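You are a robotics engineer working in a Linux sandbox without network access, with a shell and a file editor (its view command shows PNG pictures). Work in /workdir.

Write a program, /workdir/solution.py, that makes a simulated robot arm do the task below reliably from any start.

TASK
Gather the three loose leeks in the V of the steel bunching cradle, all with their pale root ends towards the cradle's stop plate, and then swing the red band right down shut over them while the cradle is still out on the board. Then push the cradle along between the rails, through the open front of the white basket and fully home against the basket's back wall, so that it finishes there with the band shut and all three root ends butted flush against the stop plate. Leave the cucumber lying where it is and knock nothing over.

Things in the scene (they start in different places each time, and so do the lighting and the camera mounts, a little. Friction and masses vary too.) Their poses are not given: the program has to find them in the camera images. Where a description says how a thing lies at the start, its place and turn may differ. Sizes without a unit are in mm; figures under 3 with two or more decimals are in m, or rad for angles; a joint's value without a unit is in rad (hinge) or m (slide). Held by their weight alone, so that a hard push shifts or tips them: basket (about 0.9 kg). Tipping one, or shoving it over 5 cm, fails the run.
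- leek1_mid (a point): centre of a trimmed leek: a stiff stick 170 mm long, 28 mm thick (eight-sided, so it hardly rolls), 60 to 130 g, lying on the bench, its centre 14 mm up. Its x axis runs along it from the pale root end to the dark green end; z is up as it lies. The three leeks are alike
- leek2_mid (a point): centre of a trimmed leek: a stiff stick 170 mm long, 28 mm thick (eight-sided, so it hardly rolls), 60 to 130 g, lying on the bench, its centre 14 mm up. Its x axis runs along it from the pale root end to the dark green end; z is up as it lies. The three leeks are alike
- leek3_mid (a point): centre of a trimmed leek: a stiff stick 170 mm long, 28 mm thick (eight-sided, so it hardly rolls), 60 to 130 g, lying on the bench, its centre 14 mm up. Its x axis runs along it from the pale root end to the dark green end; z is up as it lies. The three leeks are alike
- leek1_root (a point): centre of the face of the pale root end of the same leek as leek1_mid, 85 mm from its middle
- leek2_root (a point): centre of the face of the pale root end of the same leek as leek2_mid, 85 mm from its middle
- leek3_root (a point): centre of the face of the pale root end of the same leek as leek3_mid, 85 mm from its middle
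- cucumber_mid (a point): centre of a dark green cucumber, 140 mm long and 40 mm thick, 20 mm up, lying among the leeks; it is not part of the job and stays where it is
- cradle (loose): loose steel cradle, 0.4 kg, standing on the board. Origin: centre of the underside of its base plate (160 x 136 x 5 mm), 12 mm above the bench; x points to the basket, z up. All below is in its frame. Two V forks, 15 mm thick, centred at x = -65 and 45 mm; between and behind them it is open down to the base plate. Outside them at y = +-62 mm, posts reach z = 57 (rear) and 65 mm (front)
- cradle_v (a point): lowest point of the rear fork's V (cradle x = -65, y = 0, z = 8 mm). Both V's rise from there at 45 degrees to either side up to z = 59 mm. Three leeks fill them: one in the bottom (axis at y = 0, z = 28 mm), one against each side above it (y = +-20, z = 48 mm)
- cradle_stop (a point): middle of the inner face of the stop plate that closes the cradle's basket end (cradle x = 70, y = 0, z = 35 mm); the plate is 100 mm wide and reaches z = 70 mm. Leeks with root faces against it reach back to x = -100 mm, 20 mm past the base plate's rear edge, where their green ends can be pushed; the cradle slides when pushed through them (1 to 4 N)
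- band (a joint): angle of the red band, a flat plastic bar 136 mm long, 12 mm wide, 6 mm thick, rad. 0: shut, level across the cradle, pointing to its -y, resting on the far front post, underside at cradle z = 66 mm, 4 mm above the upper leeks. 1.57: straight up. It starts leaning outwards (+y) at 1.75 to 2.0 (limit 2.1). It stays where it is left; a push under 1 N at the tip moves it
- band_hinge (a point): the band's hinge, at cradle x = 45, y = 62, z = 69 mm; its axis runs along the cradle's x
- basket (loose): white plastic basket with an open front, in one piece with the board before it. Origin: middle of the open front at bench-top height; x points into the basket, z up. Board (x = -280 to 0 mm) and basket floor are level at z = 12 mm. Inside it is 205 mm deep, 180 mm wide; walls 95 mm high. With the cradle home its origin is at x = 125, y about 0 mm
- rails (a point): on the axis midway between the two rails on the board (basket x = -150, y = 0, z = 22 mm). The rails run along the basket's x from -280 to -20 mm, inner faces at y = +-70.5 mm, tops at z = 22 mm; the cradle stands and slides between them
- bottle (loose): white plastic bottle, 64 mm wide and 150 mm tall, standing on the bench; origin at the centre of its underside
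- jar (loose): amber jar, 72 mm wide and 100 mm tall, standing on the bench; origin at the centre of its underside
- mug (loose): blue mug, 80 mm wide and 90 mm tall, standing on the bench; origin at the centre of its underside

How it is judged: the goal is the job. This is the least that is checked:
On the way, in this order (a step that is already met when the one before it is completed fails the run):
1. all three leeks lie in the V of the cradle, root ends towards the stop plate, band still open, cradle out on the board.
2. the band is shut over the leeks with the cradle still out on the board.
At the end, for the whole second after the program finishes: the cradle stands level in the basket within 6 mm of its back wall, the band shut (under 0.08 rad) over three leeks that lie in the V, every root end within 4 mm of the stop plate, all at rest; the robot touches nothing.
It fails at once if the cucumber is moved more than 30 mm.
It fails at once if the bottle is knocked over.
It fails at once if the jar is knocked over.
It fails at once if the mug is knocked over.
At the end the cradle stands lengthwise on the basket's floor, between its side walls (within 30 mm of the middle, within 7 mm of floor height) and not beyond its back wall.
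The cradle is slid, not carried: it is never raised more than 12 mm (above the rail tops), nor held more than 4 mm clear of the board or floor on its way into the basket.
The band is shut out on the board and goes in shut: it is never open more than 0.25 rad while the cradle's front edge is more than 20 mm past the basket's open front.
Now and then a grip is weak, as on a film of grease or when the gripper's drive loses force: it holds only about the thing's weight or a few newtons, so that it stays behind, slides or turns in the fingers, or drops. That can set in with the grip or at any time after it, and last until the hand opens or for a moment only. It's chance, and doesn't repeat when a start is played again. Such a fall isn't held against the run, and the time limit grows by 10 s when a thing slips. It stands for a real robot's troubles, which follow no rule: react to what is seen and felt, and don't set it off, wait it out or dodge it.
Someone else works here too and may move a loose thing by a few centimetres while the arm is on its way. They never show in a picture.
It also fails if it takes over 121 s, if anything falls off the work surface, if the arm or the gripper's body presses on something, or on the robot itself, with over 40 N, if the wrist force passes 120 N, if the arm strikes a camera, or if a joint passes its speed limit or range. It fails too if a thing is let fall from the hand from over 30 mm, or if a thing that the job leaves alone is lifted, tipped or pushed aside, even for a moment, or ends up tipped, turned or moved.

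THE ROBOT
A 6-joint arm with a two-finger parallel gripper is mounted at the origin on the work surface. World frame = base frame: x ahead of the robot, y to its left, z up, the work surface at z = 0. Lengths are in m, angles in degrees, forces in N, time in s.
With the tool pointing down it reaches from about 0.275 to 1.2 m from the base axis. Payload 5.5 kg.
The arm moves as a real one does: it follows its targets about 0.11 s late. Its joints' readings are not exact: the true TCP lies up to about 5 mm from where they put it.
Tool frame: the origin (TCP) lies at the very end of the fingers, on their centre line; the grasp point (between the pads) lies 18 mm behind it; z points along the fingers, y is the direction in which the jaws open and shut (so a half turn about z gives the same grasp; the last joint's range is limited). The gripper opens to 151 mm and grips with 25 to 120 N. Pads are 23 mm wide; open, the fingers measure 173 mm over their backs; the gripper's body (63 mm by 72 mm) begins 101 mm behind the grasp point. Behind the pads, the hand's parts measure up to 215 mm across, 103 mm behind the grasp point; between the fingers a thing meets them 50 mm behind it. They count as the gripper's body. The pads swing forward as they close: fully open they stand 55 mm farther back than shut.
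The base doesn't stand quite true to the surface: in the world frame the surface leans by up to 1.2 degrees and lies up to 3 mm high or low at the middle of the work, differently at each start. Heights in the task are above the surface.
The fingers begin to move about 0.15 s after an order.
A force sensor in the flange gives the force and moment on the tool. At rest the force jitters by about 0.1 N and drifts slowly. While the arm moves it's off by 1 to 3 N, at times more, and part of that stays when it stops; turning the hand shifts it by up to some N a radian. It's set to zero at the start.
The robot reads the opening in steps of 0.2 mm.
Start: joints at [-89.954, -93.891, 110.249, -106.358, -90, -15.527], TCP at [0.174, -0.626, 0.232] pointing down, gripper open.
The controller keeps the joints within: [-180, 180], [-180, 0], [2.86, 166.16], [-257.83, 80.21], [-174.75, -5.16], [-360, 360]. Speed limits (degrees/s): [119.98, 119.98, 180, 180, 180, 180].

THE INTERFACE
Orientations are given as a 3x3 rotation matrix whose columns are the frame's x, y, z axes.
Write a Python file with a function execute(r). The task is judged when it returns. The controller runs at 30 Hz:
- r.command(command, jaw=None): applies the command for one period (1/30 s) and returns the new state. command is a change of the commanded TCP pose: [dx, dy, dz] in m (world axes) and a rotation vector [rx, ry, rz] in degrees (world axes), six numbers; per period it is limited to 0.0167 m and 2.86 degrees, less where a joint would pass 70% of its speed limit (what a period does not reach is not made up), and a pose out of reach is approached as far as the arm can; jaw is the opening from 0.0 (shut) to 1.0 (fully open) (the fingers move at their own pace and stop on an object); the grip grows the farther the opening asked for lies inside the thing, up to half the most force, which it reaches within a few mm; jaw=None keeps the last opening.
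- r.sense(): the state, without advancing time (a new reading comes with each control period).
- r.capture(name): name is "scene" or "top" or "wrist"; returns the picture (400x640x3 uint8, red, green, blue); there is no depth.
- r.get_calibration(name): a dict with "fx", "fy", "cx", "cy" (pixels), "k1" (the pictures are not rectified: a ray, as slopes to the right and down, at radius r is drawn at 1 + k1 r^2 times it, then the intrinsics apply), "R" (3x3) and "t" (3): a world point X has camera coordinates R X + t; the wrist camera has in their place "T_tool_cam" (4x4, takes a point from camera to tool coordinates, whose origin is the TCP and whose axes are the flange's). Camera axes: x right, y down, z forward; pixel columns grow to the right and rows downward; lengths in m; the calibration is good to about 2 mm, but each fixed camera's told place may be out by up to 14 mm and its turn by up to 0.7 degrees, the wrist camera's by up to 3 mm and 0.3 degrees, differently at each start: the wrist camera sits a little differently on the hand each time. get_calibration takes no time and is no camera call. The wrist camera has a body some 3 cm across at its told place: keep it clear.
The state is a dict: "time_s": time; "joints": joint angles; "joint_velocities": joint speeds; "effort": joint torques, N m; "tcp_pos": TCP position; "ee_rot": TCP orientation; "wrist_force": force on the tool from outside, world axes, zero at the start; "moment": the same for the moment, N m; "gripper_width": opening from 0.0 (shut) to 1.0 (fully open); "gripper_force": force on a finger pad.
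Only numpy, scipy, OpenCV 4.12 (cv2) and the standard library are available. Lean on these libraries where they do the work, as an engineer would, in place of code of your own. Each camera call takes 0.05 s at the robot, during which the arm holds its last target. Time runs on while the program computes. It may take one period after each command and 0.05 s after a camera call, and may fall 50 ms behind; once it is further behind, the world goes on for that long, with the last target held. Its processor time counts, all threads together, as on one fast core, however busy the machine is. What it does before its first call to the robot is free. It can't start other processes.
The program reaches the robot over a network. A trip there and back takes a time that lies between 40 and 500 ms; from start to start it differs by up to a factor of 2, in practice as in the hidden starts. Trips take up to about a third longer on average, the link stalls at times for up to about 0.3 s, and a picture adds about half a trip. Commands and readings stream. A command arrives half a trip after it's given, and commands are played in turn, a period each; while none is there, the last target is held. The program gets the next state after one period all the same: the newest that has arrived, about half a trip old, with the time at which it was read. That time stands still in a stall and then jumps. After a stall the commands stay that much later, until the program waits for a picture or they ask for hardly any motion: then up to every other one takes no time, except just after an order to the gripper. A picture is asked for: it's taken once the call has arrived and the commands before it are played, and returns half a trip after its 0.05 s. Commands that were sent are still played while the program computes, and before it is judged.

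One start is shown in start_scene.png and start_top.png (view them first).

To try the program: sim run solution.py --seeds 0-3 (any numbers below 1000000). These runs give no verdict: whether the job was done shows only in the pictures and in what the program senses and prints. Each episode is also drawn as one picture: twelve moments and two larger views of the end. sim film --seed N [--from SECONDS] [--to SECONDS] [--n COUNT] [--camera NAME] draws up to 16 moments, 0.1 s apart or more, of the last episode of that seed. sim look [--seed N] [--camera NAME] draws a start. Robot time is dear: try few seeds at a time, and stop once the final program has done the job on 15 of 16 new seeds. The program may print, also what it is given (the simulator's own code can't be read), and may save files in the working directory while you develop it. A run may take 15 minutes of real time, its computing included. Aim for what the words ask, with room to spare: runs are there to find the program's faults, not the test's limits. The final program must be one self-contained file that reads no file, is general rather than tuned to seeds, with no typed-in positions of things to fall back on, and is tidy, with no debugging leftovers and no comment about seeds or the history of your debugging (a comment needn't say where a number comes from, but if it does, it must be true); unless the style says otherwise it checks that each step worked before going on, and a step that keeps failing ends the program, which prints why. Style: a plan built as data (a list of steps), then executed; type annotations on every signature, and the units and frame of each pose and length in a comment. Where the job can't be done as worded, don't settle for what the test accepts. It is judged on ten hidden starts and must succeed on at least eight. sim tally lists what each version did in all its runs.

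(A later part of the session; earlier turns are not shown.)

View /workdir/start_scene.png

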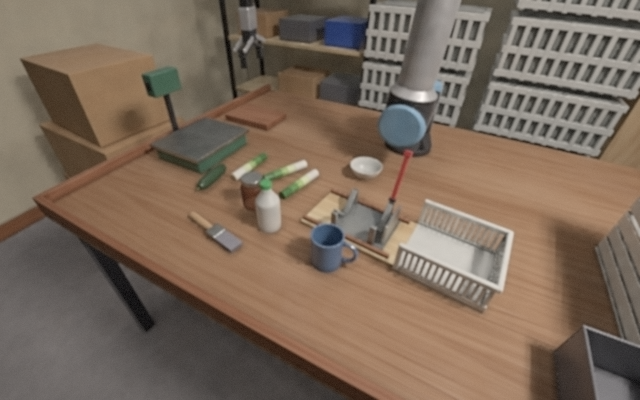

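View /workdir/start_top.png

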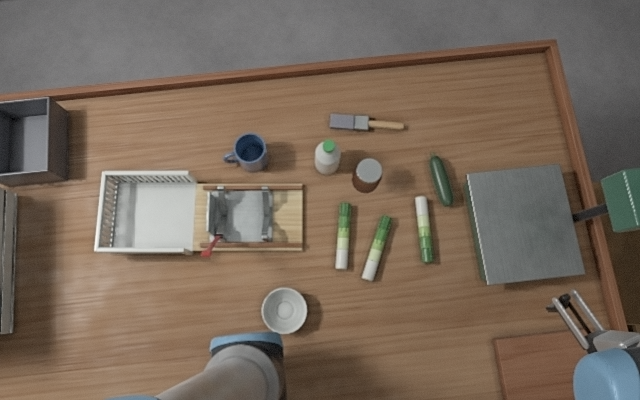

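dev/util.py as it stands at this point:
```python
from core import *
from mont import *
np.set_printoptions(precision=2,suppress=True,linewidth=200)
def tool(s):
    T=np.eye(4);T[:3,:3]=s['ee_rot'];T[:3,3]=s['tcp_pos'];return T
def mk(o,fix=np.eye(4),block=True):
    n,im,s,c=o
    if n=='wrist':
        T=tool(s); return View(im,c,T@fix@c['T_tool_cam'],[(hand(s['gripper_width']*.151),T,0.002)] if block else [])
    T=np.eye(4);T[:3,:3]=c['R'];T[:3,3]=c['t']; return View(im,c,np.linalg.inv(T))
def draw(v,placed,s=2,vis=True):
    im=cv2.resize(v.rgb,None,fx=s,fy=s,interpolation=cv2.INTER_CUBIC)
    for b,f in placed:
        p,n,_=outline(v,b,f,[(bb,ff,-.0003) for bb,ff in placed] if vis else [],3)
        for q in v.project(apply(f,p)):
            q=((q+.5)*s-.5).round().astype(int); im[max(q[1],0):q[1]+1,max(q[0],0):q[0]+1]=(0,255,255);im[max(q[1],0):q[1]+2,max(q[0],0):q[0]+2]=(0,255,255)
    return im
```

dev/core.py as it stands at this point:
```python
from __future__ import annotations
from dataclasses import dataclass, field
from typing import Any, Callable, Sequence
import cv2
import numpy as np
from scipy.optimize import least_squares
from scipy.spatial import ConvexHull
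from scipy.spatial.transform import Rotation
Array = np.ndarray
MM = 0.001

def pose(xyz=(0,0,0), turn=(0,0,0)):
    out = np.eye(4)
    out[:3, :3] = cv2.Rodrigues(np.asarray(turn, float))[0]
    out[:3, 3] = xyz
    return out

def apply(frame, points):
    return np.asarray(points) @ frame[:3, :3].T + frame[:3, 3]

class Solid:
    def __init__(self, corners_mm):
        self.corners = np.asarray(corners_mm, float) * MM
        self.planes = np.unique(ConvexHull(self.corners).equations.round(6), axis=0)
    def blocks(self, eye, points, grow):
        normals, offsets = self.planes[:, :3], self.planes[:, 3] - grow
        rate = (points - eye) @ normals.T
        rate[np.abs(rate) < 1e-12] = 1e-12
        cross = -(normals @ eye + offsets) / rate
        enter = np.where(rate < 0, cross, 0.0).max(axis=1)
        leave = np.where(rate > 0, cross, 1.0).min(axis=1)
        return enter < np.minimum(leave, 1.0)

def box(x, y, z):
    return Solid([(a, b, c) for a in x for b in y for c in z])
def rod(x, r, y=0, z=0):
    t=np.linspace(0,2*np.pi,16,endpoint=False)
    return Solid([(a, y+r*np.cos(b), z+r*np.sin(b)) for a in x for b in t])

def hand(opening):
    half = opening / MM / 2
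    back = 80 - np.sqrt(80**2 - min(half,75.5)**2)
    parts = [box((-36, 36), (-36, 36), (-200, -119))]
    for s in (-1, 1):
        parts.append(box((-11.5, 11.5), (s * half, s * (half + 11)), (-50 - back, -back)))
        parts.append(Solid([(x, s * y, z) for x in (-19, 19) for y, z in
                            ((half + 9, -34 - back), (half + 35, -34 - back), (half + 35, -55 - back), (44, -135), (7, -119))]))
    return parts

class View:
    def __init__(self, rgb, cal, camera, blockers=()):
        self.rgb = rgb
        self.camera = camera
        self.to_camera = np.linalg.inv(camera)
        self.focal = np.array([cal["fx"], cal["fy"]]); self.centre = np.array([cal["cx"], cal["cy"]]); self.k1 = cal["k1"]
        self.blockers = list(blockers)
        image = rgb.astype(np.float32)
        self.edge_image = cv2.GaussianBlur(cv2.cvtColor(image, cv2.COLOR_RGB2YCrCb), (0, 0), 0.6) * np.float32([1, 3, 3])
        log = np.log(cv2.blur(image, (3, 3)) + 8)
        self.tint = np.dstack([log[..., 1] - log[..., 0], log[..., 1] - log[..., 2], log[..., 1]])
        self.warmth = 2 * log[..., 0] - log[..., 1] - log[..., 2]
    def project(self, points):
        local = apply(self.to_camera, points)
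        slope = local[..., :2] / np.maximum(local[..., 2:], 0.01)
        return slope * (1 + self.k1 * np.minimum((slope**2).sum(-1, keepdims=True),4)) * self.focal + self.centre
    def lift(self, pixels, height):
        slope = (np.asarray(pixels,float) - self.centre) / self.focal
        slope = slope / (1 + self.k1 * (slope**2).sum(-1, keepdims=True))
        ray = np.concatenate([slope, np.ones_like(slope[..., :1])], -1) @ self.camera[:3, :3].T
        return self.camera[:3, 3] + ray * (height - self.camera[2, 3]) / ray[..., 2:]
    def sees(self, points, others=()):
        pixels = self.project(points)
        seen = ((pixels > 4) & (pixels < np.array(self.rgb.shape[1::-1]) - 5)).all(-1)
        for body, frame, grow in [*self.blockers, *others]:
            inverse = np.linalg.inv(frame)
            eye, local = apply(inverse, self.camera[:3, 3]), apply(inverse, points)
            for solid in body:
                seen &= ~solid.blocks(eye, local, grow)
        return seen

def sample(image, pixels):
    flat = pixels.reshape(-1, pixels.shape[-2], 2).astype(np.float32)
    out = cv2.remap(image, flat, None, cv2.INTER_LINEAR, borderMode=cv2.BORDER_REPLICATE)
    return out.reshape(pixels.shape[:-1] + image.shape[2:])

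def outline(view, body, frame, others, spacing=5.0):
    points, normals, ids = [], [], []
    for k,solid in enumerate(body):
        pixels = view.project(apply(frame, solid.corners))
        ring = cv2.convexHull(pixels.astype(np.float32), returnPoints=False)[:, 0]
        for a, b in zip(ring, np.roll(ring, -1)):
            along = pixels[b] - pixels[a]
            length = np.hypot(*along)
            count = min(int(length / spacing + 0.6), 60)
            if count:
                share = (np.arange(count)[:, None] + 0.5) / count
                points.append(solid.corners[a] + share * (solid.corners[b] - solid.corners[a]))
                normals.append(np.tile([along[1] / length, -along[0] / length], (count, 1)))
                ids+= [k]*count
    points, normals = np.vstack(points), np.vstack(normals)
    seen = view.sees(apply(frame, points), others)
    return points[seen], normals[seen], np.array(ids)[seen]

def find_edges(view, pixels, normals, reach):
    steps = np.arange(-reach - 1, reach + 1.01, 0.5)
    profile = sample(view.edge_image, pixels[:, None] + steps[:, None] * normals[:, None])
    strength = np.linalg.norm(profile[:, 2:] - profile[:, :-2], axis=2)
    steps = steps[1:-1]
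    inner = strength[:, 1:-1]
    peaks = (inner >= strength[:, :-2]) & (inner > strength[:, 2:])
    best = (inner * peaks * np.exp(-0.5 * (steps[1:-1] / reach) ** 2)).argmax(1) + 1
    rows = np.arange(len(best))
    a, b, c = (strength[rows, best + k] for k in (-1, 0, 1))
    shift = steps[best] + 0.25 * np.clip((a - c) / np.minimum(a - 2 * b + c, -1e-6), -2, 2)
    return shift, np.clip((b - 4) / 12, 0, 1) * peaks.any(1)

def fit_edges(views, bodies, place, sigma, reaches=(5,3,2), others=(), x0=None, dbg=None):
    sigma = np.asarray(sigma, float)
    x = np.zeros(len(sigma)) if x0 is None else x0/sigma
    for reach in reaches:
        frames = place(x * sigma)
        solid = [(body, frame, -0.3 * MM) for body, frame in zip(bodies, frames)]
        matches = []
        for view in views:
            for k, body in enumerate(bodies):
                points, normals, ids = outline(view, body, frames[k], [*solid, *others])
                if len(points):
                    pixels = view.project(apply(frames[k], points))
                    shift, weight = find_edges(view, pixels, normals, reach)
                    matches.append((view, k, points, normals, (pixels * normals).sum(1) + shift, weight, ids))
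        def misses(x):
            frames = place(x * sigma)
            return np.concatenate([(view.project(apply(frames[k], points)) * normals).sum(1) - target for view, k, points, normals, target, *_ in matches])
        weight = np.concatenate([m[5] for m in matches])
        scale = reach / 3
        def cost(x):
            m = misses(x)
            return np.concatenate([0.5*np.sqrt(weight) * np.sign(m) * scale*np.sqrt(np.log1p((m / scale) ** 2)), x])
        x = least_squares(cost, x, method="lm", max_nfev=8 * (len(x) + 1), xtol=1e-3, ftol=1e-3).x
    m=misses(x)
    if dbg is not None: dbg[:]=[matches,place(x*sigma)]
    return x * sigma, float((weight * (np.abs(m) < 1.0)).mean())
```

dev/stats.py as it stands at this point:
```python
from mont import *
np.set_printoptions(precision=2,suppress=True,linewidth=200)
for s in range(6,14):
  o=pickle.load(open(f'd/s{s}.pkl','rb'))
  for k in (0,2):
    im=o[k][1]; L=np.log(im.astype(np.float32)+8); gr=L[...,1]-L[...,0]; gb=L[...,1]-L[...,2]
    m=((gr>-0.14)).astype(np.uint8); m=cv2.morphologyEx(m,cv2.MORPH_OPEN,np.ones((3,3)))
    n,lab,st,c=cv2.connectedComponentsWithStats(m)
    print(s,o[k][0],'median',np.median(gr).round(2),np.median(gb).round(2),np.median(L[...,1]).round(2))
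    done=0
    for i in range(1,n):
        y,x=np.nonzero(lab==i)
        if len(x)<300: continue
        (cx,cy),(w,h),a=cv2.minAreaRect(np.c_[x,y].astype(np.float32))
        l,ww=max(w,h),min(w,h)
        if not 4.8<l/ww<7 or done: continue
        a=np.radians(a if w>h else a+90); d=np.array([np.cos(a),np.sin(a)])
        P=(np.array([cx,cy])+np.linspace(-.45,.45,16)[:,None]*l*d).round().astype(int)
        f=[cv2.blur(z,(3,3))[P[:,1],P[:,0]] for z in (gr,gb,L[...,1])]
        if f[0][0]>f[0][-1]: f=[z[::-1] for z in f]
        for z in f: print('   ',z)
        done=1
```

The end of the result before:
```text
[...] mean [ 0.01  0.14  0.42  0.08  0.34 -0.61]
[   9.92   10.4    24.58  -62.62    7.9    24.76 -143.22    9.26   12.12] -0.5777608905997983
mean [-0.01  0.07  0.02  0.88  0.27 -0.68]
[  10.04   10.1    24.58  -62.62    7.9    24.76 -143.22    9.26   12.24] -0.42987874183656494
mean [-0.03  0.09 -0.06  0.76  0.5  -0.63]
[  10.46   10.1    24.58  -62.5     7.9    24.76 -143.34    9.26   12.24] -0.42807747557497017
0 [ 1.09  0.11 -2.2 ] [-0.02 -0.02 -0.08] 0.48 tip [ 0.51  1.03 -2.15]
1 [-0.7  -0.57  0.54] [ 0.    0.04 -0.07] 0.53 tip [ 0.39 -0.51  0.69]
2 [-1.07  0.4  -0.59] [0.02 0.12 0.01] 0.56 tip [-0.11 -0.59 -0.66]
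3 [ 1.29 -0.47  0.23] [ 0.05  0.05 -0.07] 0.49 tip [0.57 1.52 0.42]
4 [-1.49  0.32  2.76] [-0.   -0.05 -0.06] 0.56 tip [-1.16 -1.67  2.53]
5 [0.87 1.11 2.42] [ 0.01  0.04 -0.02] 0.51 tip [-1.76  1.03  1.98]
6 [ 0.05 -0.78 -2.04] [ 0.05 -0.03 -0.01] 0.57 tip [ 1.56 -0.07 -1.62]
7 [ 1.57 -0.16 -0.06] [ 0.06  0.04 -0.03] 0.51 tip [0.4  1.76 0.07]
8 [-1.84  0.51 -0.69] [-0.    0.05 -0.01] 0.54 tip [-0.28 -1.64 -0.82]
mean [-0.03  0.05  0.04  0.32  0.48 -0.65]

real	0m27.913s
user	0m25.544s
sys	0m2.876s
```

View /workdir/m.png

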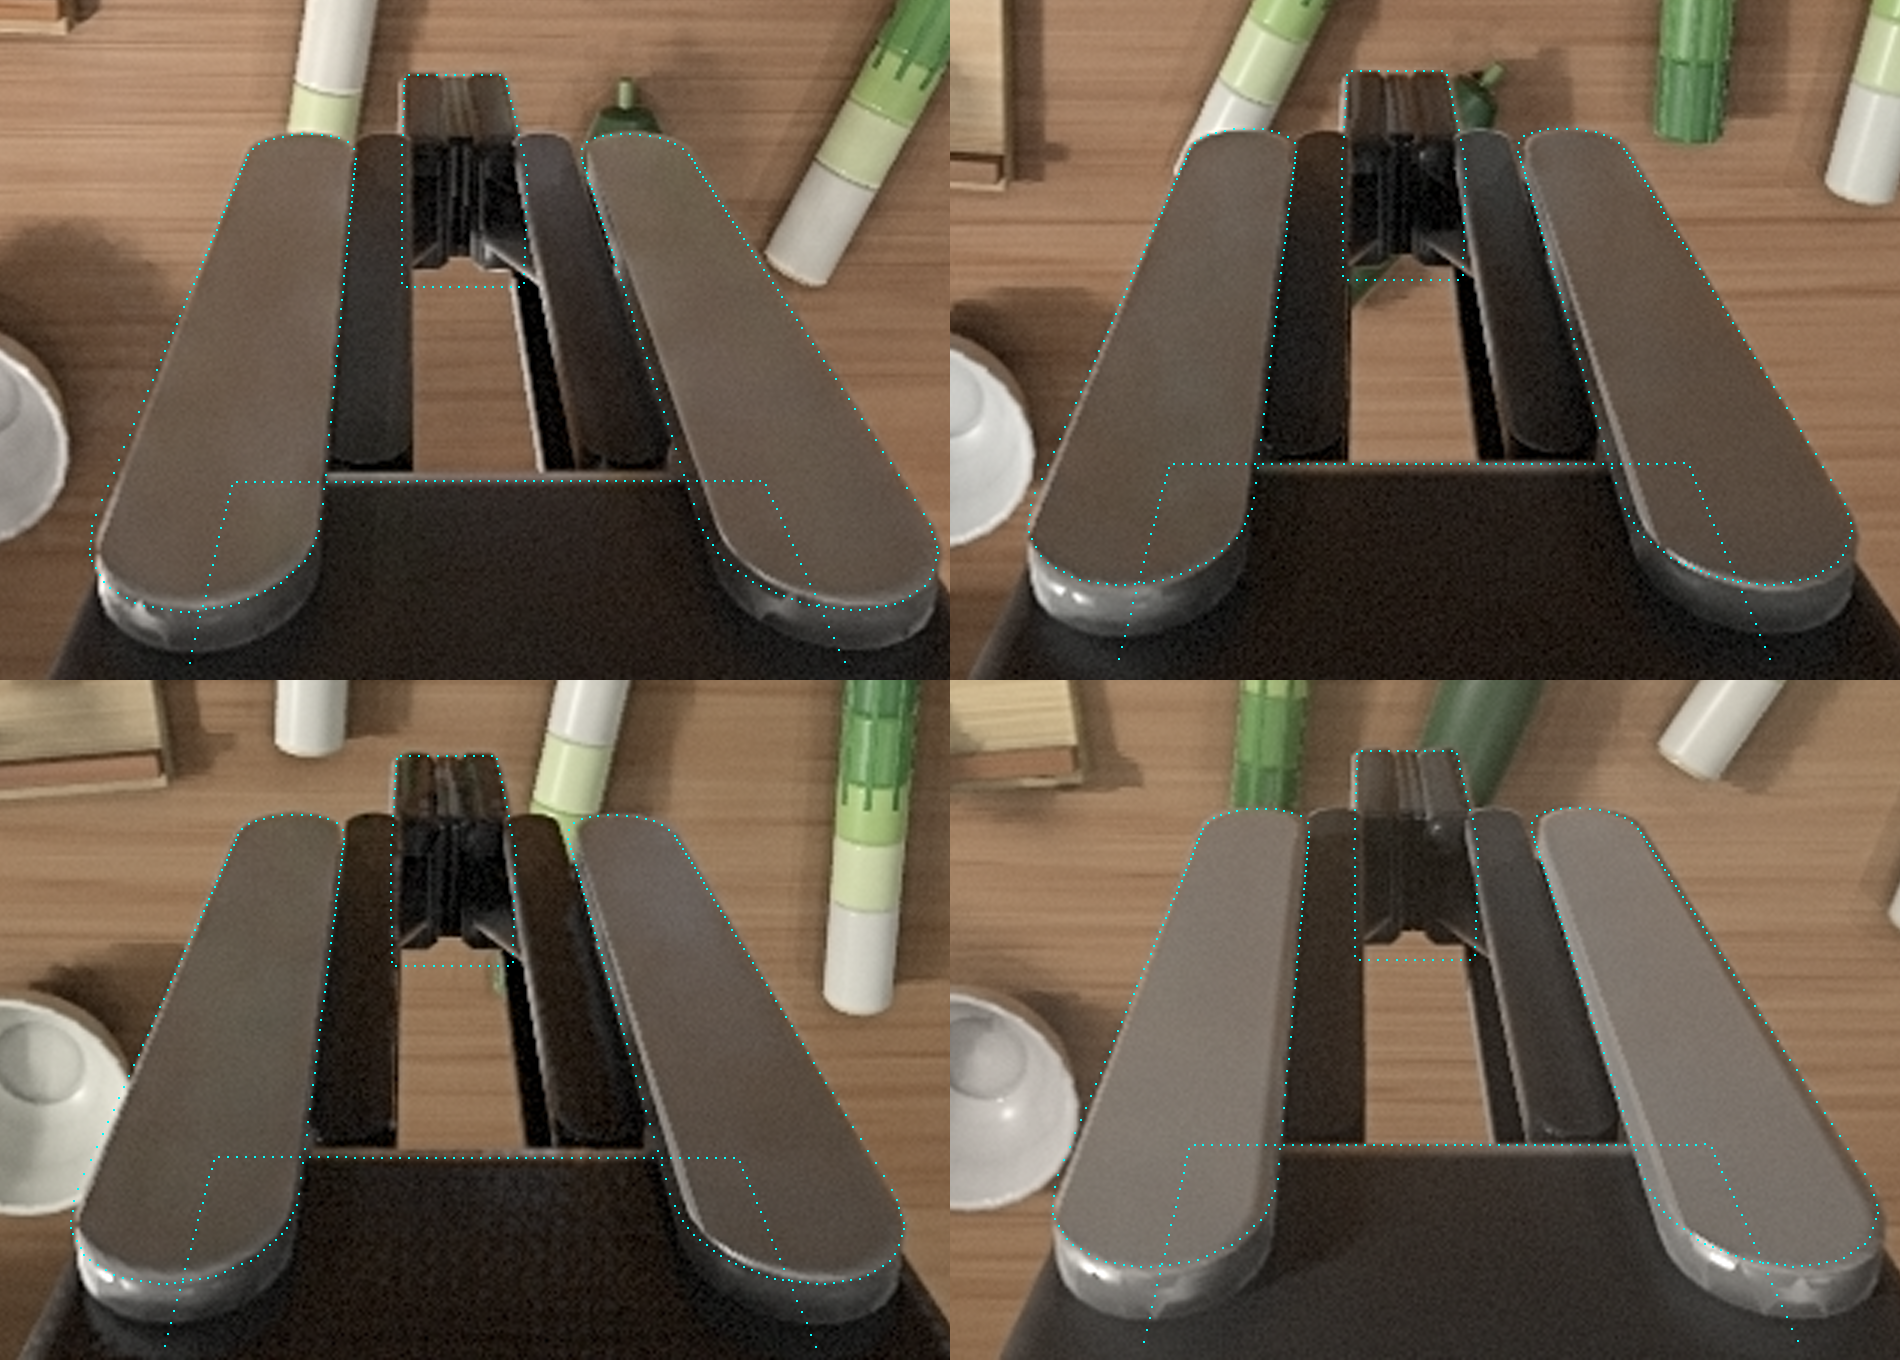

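```bash
cd /workdir/dev; python3 - <<'E'
s=open('core.py').read()
a=s.index('def hand('); b=s.index('class View')
s=s[:a]+'''def hand(opening):
    half = opening / MM / 2
    back = 80 - np.sqrt(80**2 - min(half,75.5)**2)
    parts = [box((-12.5, 12.5), (-36, 36), (-200, -130))]
    for s in (-1, 1):
        parts.append(box((-11, 11), (s * half, s * (half + 11)), (-50 - back, -back)))
        parts.append(Solid([(x, s * y, z) for x in (-18.5, 18.5) for y, z in
                            ((half + 9, -55 - back), (half + 33, -55 - back), (half + 33, -70 - back), (35, -153), (6, -130))]))
    return parts
RING = np.linspace(0,2*np.pi,16,endpoint=False)
SHUT=[box((-10.5,10.5),(-10.1,10.1),(-45,0)),box((-12.2,12.2),(-14,14),(-135,-130))]+[
   Solid([(x,s*(24.7+r*np.cos(a)),z+r*np.sin(a)) for x in (18,18.5) for z,r in((-62.5,7.9),(-143.3,9.3)) for a in RING]) for s in (-1,1)]

'''+s[b:]
open('core.py','w').write(s)
E
cat >> util.py <<'E'
def mount(o):
    C=o[3]['T_tool_cam']; Ci=np.linalg.inv(C); v=View(o[1],o[3],C)
    pl=lambda x:[C@pose(x[:3],x[3:])@Ci]
    x,sup=fit_edges([v],[SHUT],pl,[.0017]*3+[.002]*3,(10,6,4,3,2))
    return np.linalg.inv(pl(x)[0])
def cradle_body(q=(56,68,7.5,76,4,11)):
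    p0,p1,pt,st,hr,hl=q
    parts=[box((-80,80),(-68,68),(0,5)),box((70,st),(-50,50),(5,70))]
    for x,top in((-65,57),(45,65)):
        for s in(-1,1):
            parts.append(Solid([(x+d,s*y,z) for d in(-7.5,7.5) for y,z in((0,8),(51,59),(55,55),(5,5),(0,5))]))
            parts.append(box((x-pt,x+pt),(s*p0,s*p1),(5,top)))
    parts.append(rod((45-hl,45+hl),hr,62,69))
    return parts
def basket_body(q=(82.5,90,96,211,95)):
    ro,bw,wo,bo,h=q
    parts=[box((-280,0),(-bw,bw),(0,12)),box((0,205),(-90,90),(0,12)),box((205,bo),(-wo,wo),(0,h))]
    for s in(-1,1):
        parts+=[box((-280,-20),(s*70.5,s*ro),(12,22)),box((0,205),(s*90,s*wo),(0,h))]
    return parts
def grid(*axes):
    return np.stack(np.meshgrid(*axes,indexing='ij'),-1).reshape(-1,len(axes))
def scatter(poses,pts):
    c,s=np.cos(poses[:,2:3]),np.sin(poses[:,2:3])
    return np.stack([poses[:,:1]+c*pts[:,0]-s*pts[:,1],poses[:,1:2]+s*pts[:,0]+c*pts[:,1],np.broadcast_to(pts[:,2],(len(poses),len(pts)))],-1)
def coarse(v):
    red=((v.tint[...,0]<-0.55)&(v.tint[...,1]<0.2)).astype(np.uint8)
    n,lab,st,cen=cv2.connectedComponentsWithStats(red)
    i=1+st[1:,4].argmax(); a=v.lift(cen[i],0.17)
    wood=np.median(v.warmth); cool=np.clip(1-v.warmth/wood*1.0,0,1); cool=np.clip((cool-.35)/.3,0,1)*2-1
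    ins=np.vstack([grid(np.linspace(-72,72,5),np.linspace(-60,60,4),[17])])*MM
    out=np.vstack([grid(np.linspace(-70,50,4),[-80,80],[22]),grid([-92],np.linspace(-50,50,4),[12])])*MM
    bas=grid([215,275],[-80,0,80],[12])*MM; bout=grid([215,275],[-135,135],[0])*MM
    g=grid(np.arange(-.04,.041,.01),np.arange(-.04,.041,.01),np.radians(np.arange(0,360,6)))
    g[:,:2]+=a[:2]-scatter(g*[0,0,1],np.array([[.045,.095,0]]))[:,0,:2]
    pts=np.vstack([ins,out,bas,bout]); w=np.r_[np.ones(len(ins)),-np.ones(len(out)),2*np.ones(len(bas)),-np.ones(len(bout))]
    sc=sample(cool,v.project(scatter(g,pts)))@w
    b=g[sc>sc.max()-1].mean(0) if 0 else g[sc.argmax()]
    C=pose([b[0],b[1],.012],[0,0,b[2]])
    d=np.arange(.08,.22,.004)
    ins=grid([8,50,100,150,195],[-70,0,70],[12])*MM; out=grid([-8,275],[-70,-35,0,35,70],[12])*MM
    g=np.array([[*apply(C,[x,0,0])[:2],b[2]] for x in d])
    sc=sample(cool,v.project(scatter(g,np.vstack([ins,out]))))@np.r_[np.ones(len(ins)),-np.ones(len(out))]
    return C,C@pose([d[sc.argmax()],0,-.012]),st[1:,4]
E
cat > t1.py <<'E'
from util import *
import time
ims=[]
for s in range(6,14):
    o=pickle.load(open(f'd/s{s}.pkl','rb')); v=mk(o[0]); t=time.time(); C,B,ar=coarse(v); print(s,C[:3,3],np.degrees(np.arctan2(C[1,0],C[0,0])),(np.linalg.inv(B)@C)[:3,3],ar,time.time()-t)
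    rel=np.linalg.inv(B)@C
    pl=lambda x:[B@pose([x[0],x[1],0],[0,0,x[2]])@rel@pose([x[3],0,0]),B@pose([x[0],x[1],0],[0,0,x[2]])]
    x,sup=fit_edges([v],[cradle_body(),basket_body()],pl,[.01,.01,.05,.01],(6,4,3,2)); print(x,sup,time.time()-t)
    C,B=pl(x)
    ims.append(draw(v,[(cradle_body(),C),(basket_body(),B)],3)[330:900,150:1050])
mont(ims)
E
python3 t1.py
```

View /workdir/m.png

```text
Traceback (most recent call last):
  File "/workdir/dev/t1.py", line 5, in <module>
    o=pickle.load(open(f'd/s{s}.pkl','rb')); v=mk(o[0]); t=time.time(); C,B,ar=coarse(v); print(s,C[:3,3],np.degrees(np.arctan2(C[1,0],C[0,0])),(np.linalg.inv(B)@C)[:3,3],ar,time.time()-t)
                                                                               ~~~~~~^^^
  File "/workdir/dev/util.py", line 46, in coarse
    i=1+st[1:,4].argmax(); a=v.lift(cen[i],0.17)
        ~~~~~~~~~~~~~~~^^
ValueError: attempt to get argmax of an empty sequence
```

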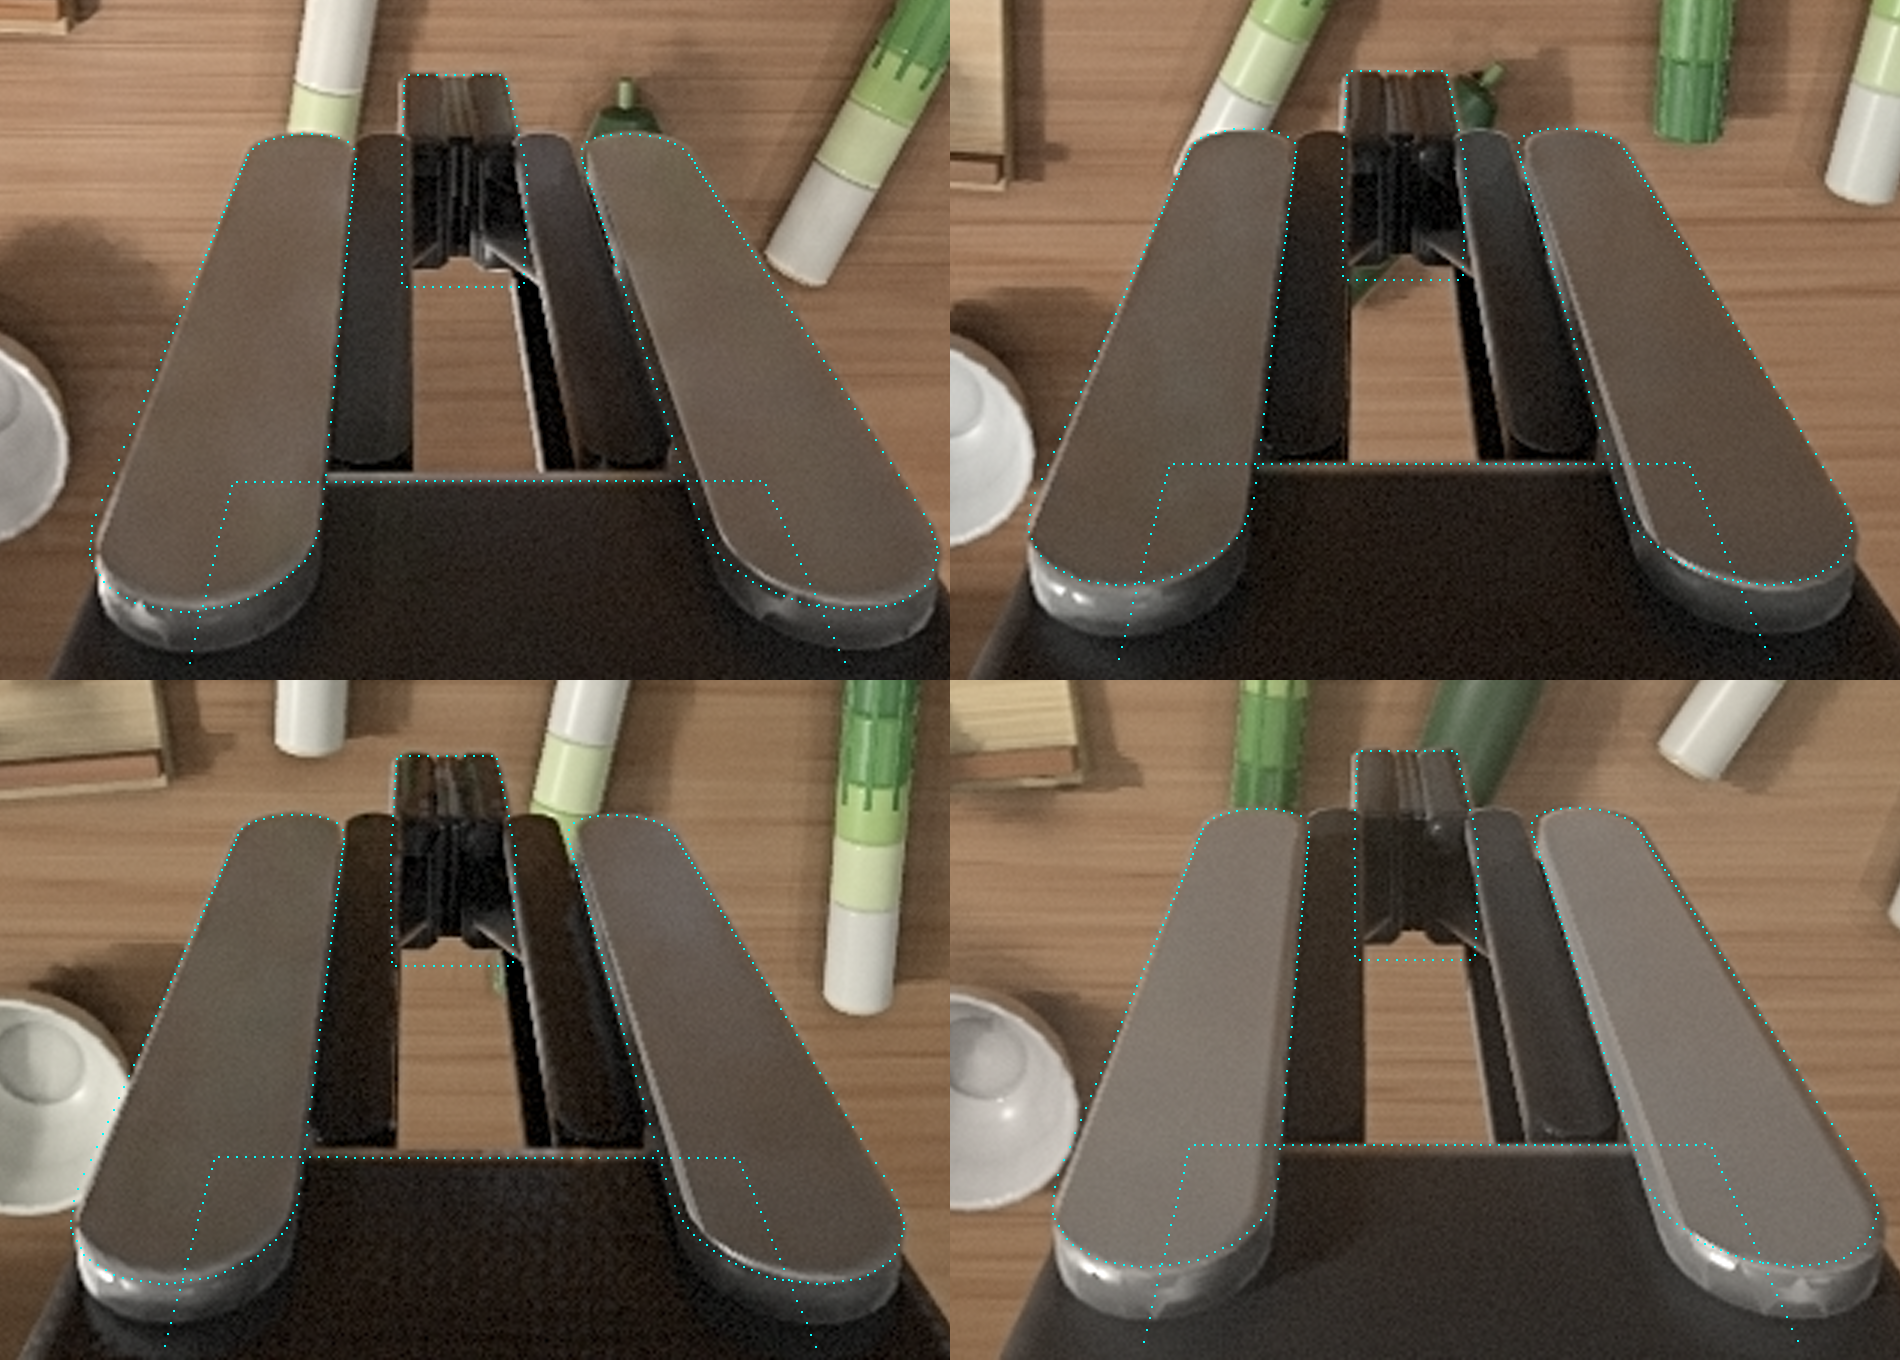

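```bash
cd /workdir/dev; cat >> util.py <<'E'
def coarse(v):
    wood=np.median(v.warmth[v.warmth>0.3]); cool=np.clip((0.5-v.warmth/wood)/.15,-1,1).astype(np.float32)
    white=np.minimum(cool,np.clip((v.tint[...,2]-np.median(v.tint[...,2])-.15)/.15,-1,1))
    core=cv2.blur(white,(41,41))[::4,::4]
    ys,xs=np.nonzero(core>max(core.max()-.6,0)); c=v.lift(np.c_[xs,ys]*4,.012)[:,:2]
    yaws=np.radians(np.arange(0,360,6))
    g=np.c_[np.repeat(c,len(yaws),0),np.tile(yaws,len(c))]
    def score(m,g,p): return sample(m,v.project(scatter(g,(p-[100,0,0])*MM))).mean(1)
    sc=score(white,g,grid([12,100,190],[-75,0,75],[12]))+score(cool,g,grid([-170,-130],[-55,0,55],[17]))-score(cool,g,np.vstack([grid([-260,-150,-40],[-82,82],[22]),grid([20,180],[-130,130],[0]),grid([255],[-60,60],[0]),grid([-10],[-50,50],[12])]))
    b=g[sc.argmax()]; B=pose([b[0],b[1],0],[0,0,b[2]])@pose([-.1,0,0])
    d=np.arange(-.22,-.08,.004)
    g=np.array([[*apply(B,[x+.1,0,0])[:2],b[2]] for x in d])
    s2=score(cool,g,grid([-76,-68,68,76],[-55,0,55],[17]))-score(cool,g,grid([-88,88],[-55,0,55],[12]))
    return B@pose([d[s2.argmax()],0,.012]),B,(len(c),sc.max(),s2.max())
E
python3 t1.py
```

View /workdir/m.png

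```text
Traceback (most recent call last):
  File "/workdir/dev/t1.py", line 5, in <module>
    o=pickle.load(open(f'd/s{s}.pkl','rb')); v=mk(o[0]); t=time.time(); C,B,ar=coarse(v); print(s,C[:3,3],np.degrees(np.arctan2(C[1,0],C[0,0])),(np.linalg.inv(B)@C)[:3,3],ar,time.time()-t)
                                                                               ~~~~~~^^^
  File "/workdir/dev/util.py", line 70, in coarse
    sc=score(white,g,grid([12,100,190],[-75,0,75],[12]))+score(cool,g,grid([-170,-130],[-55,0,55],[17]))-score(cool,g,np.vstack([grid([-260,-150,-40],[-82,82],[22]),grid([20,180],[-130,130],[0]),grid([255],[-60,60],[0]),grid([-10],[-50,50],[12])]))
       ~~~~~^^^^^^^^^^^^^^^^^^^^^^^^^^^^^^^^^^^^^^^^^^^^
  File "/workdir/dev/util.py", line 69, in score
    def score(m,g,p): return sample(m,v.project(scatter(g,(p-[100,0,0])*MM))).mean(1)
                             ~~~~~~^^^^^^^^^^^^^^^^^^^^^^^^^^^^^^^^^^^^^^^^^^
  File "/workdir/dev/core.py", line 86, in sample
    out = cv2.remap(image, flat, None, cv2.INTER_LINEAR, borderMode=cv2.BORDER_REPLICATE)
cv2.error: OpenCV(4.12.0) /io/opencv/modules/imgproc/src/imgwarp.cpp:1713: error: (-215:Assertion failed) dst.cols < SHRT_MAX && dst.rows < SHRT_MAX && src.cols < SHRT_MAX && src.rows < SHRT_MAX in function 'remap'
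```

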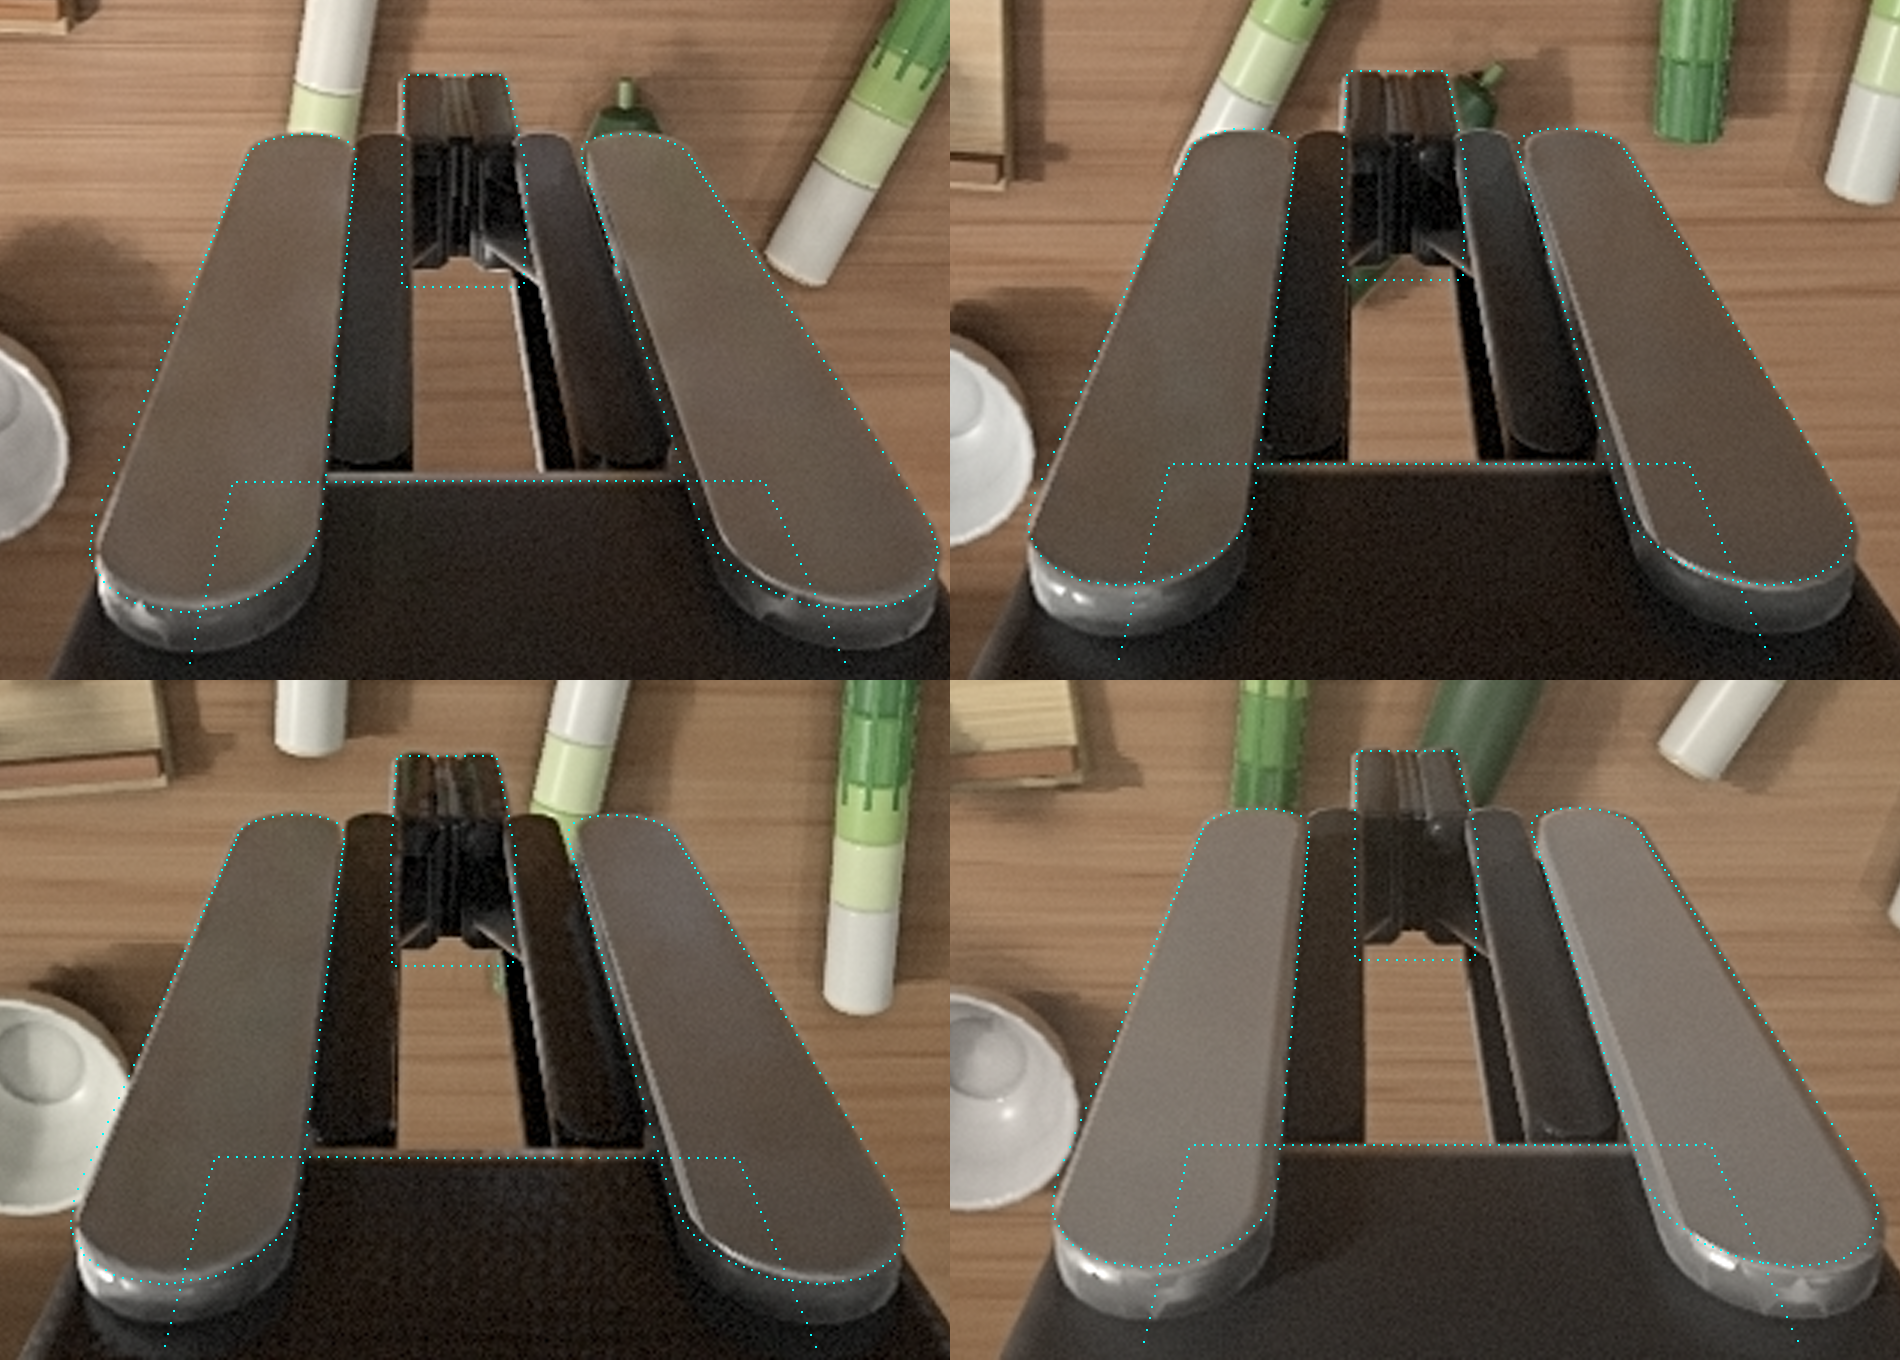

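```bash
cd /workdir/dev; python3 - <<'E'
s=open('util.py').read()
s=s.replace("core=cv2.blur(white,(41,41))[::4,::4]","core=cv2.blur(white,(81,81))[::4,::4]")
s=s.replace("ys,xs=np.nonzero(core>max(core.max()-.6,0)); c=","ys,xs=np.nonzero((core>0)&(core>cv2.dilate(core,np.ones((21,21)))-.2)); k=np.argsort(-core[ys,xs])[:300]; ys,xs=ys[k],xs[k]; c=")
open('util.py','w').write(s)
E
python3 t1.py
```

```text
6 [0.56 0.07 0.01] 84.0 [-0.14  0.    0.01] (81, np.float32(2.54709), np.float32(0.51757115)) 0.06479859352111816
[ 0.01  0.    0.06 -0.01] 0.5099111795425415 0.22786664962768555
7 [0.51 0.06 0.01] 84.0 [-0.13  0.    0.01] (41, np.float32(2.6824112), np.float32(0.96025604)) 0.043556928634643555
[ 0.    0.    0.02 -0.01] 0.5767947435379028 0.19555258750915527
8 [0.79 0.52 0.01] 0.0 [-0.22  0.    0.01] (300, np.float32(1.5617532), np.float32(1.0)) 0.18674087524414062
[ 0.    0.   -0.01  0.  ] 0.044448692351579666 0.32643771171569824
9 [0.53 0.05 0.01] 96.00000000000001 [-0.11  0.    0.01] (68, np.float32(2.3180435), np.float32(1.132431)) 0.04472088813781738
[ 0.01 -0.01 -0.01 -0.01] 0.5321239233016968 0.1711742877960205
10 [0.58 0.05 0.01] 84.0 [-0.12  0.    0.01] (37, np.float32(2.6898832), np.float32(0.958885)) 0.03451895713806152
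[ 0.01  0.01 -0.01 -0.01] 0.5717477202415466 0.16283345222473145
11 [ 0.52 -0.01  0.01] 84.0 [-0.14  0.    0.01] (78, np.float32(2.5597494), np.float32(0.7532971)) 0.05946969985961914
[ 0.01  0.   -0.03 -0.01] 0.6604887247085571 0.19961786270141602
12 [0.55 0.04 0.01] 84.0 [-0.13 -0.    0.01] (300, np.float32(2.0495026), np.float32(0.8312903)) 0.15126442909240723
[ 0.01  0.   -0.   -0.01] 0.6625303030014038 0.27040791511535645
13 [0.54 0.07 0.01] 84.0 [-0.14  0.    0.01] (112, np.float32(2.570126), np.float32(0.9571972)) 0.058446407318115234
[ 0.   -0.    0.02 -0.  ] 0.5476120710372925 0.19416379928588867
```

View /workdir/m.png

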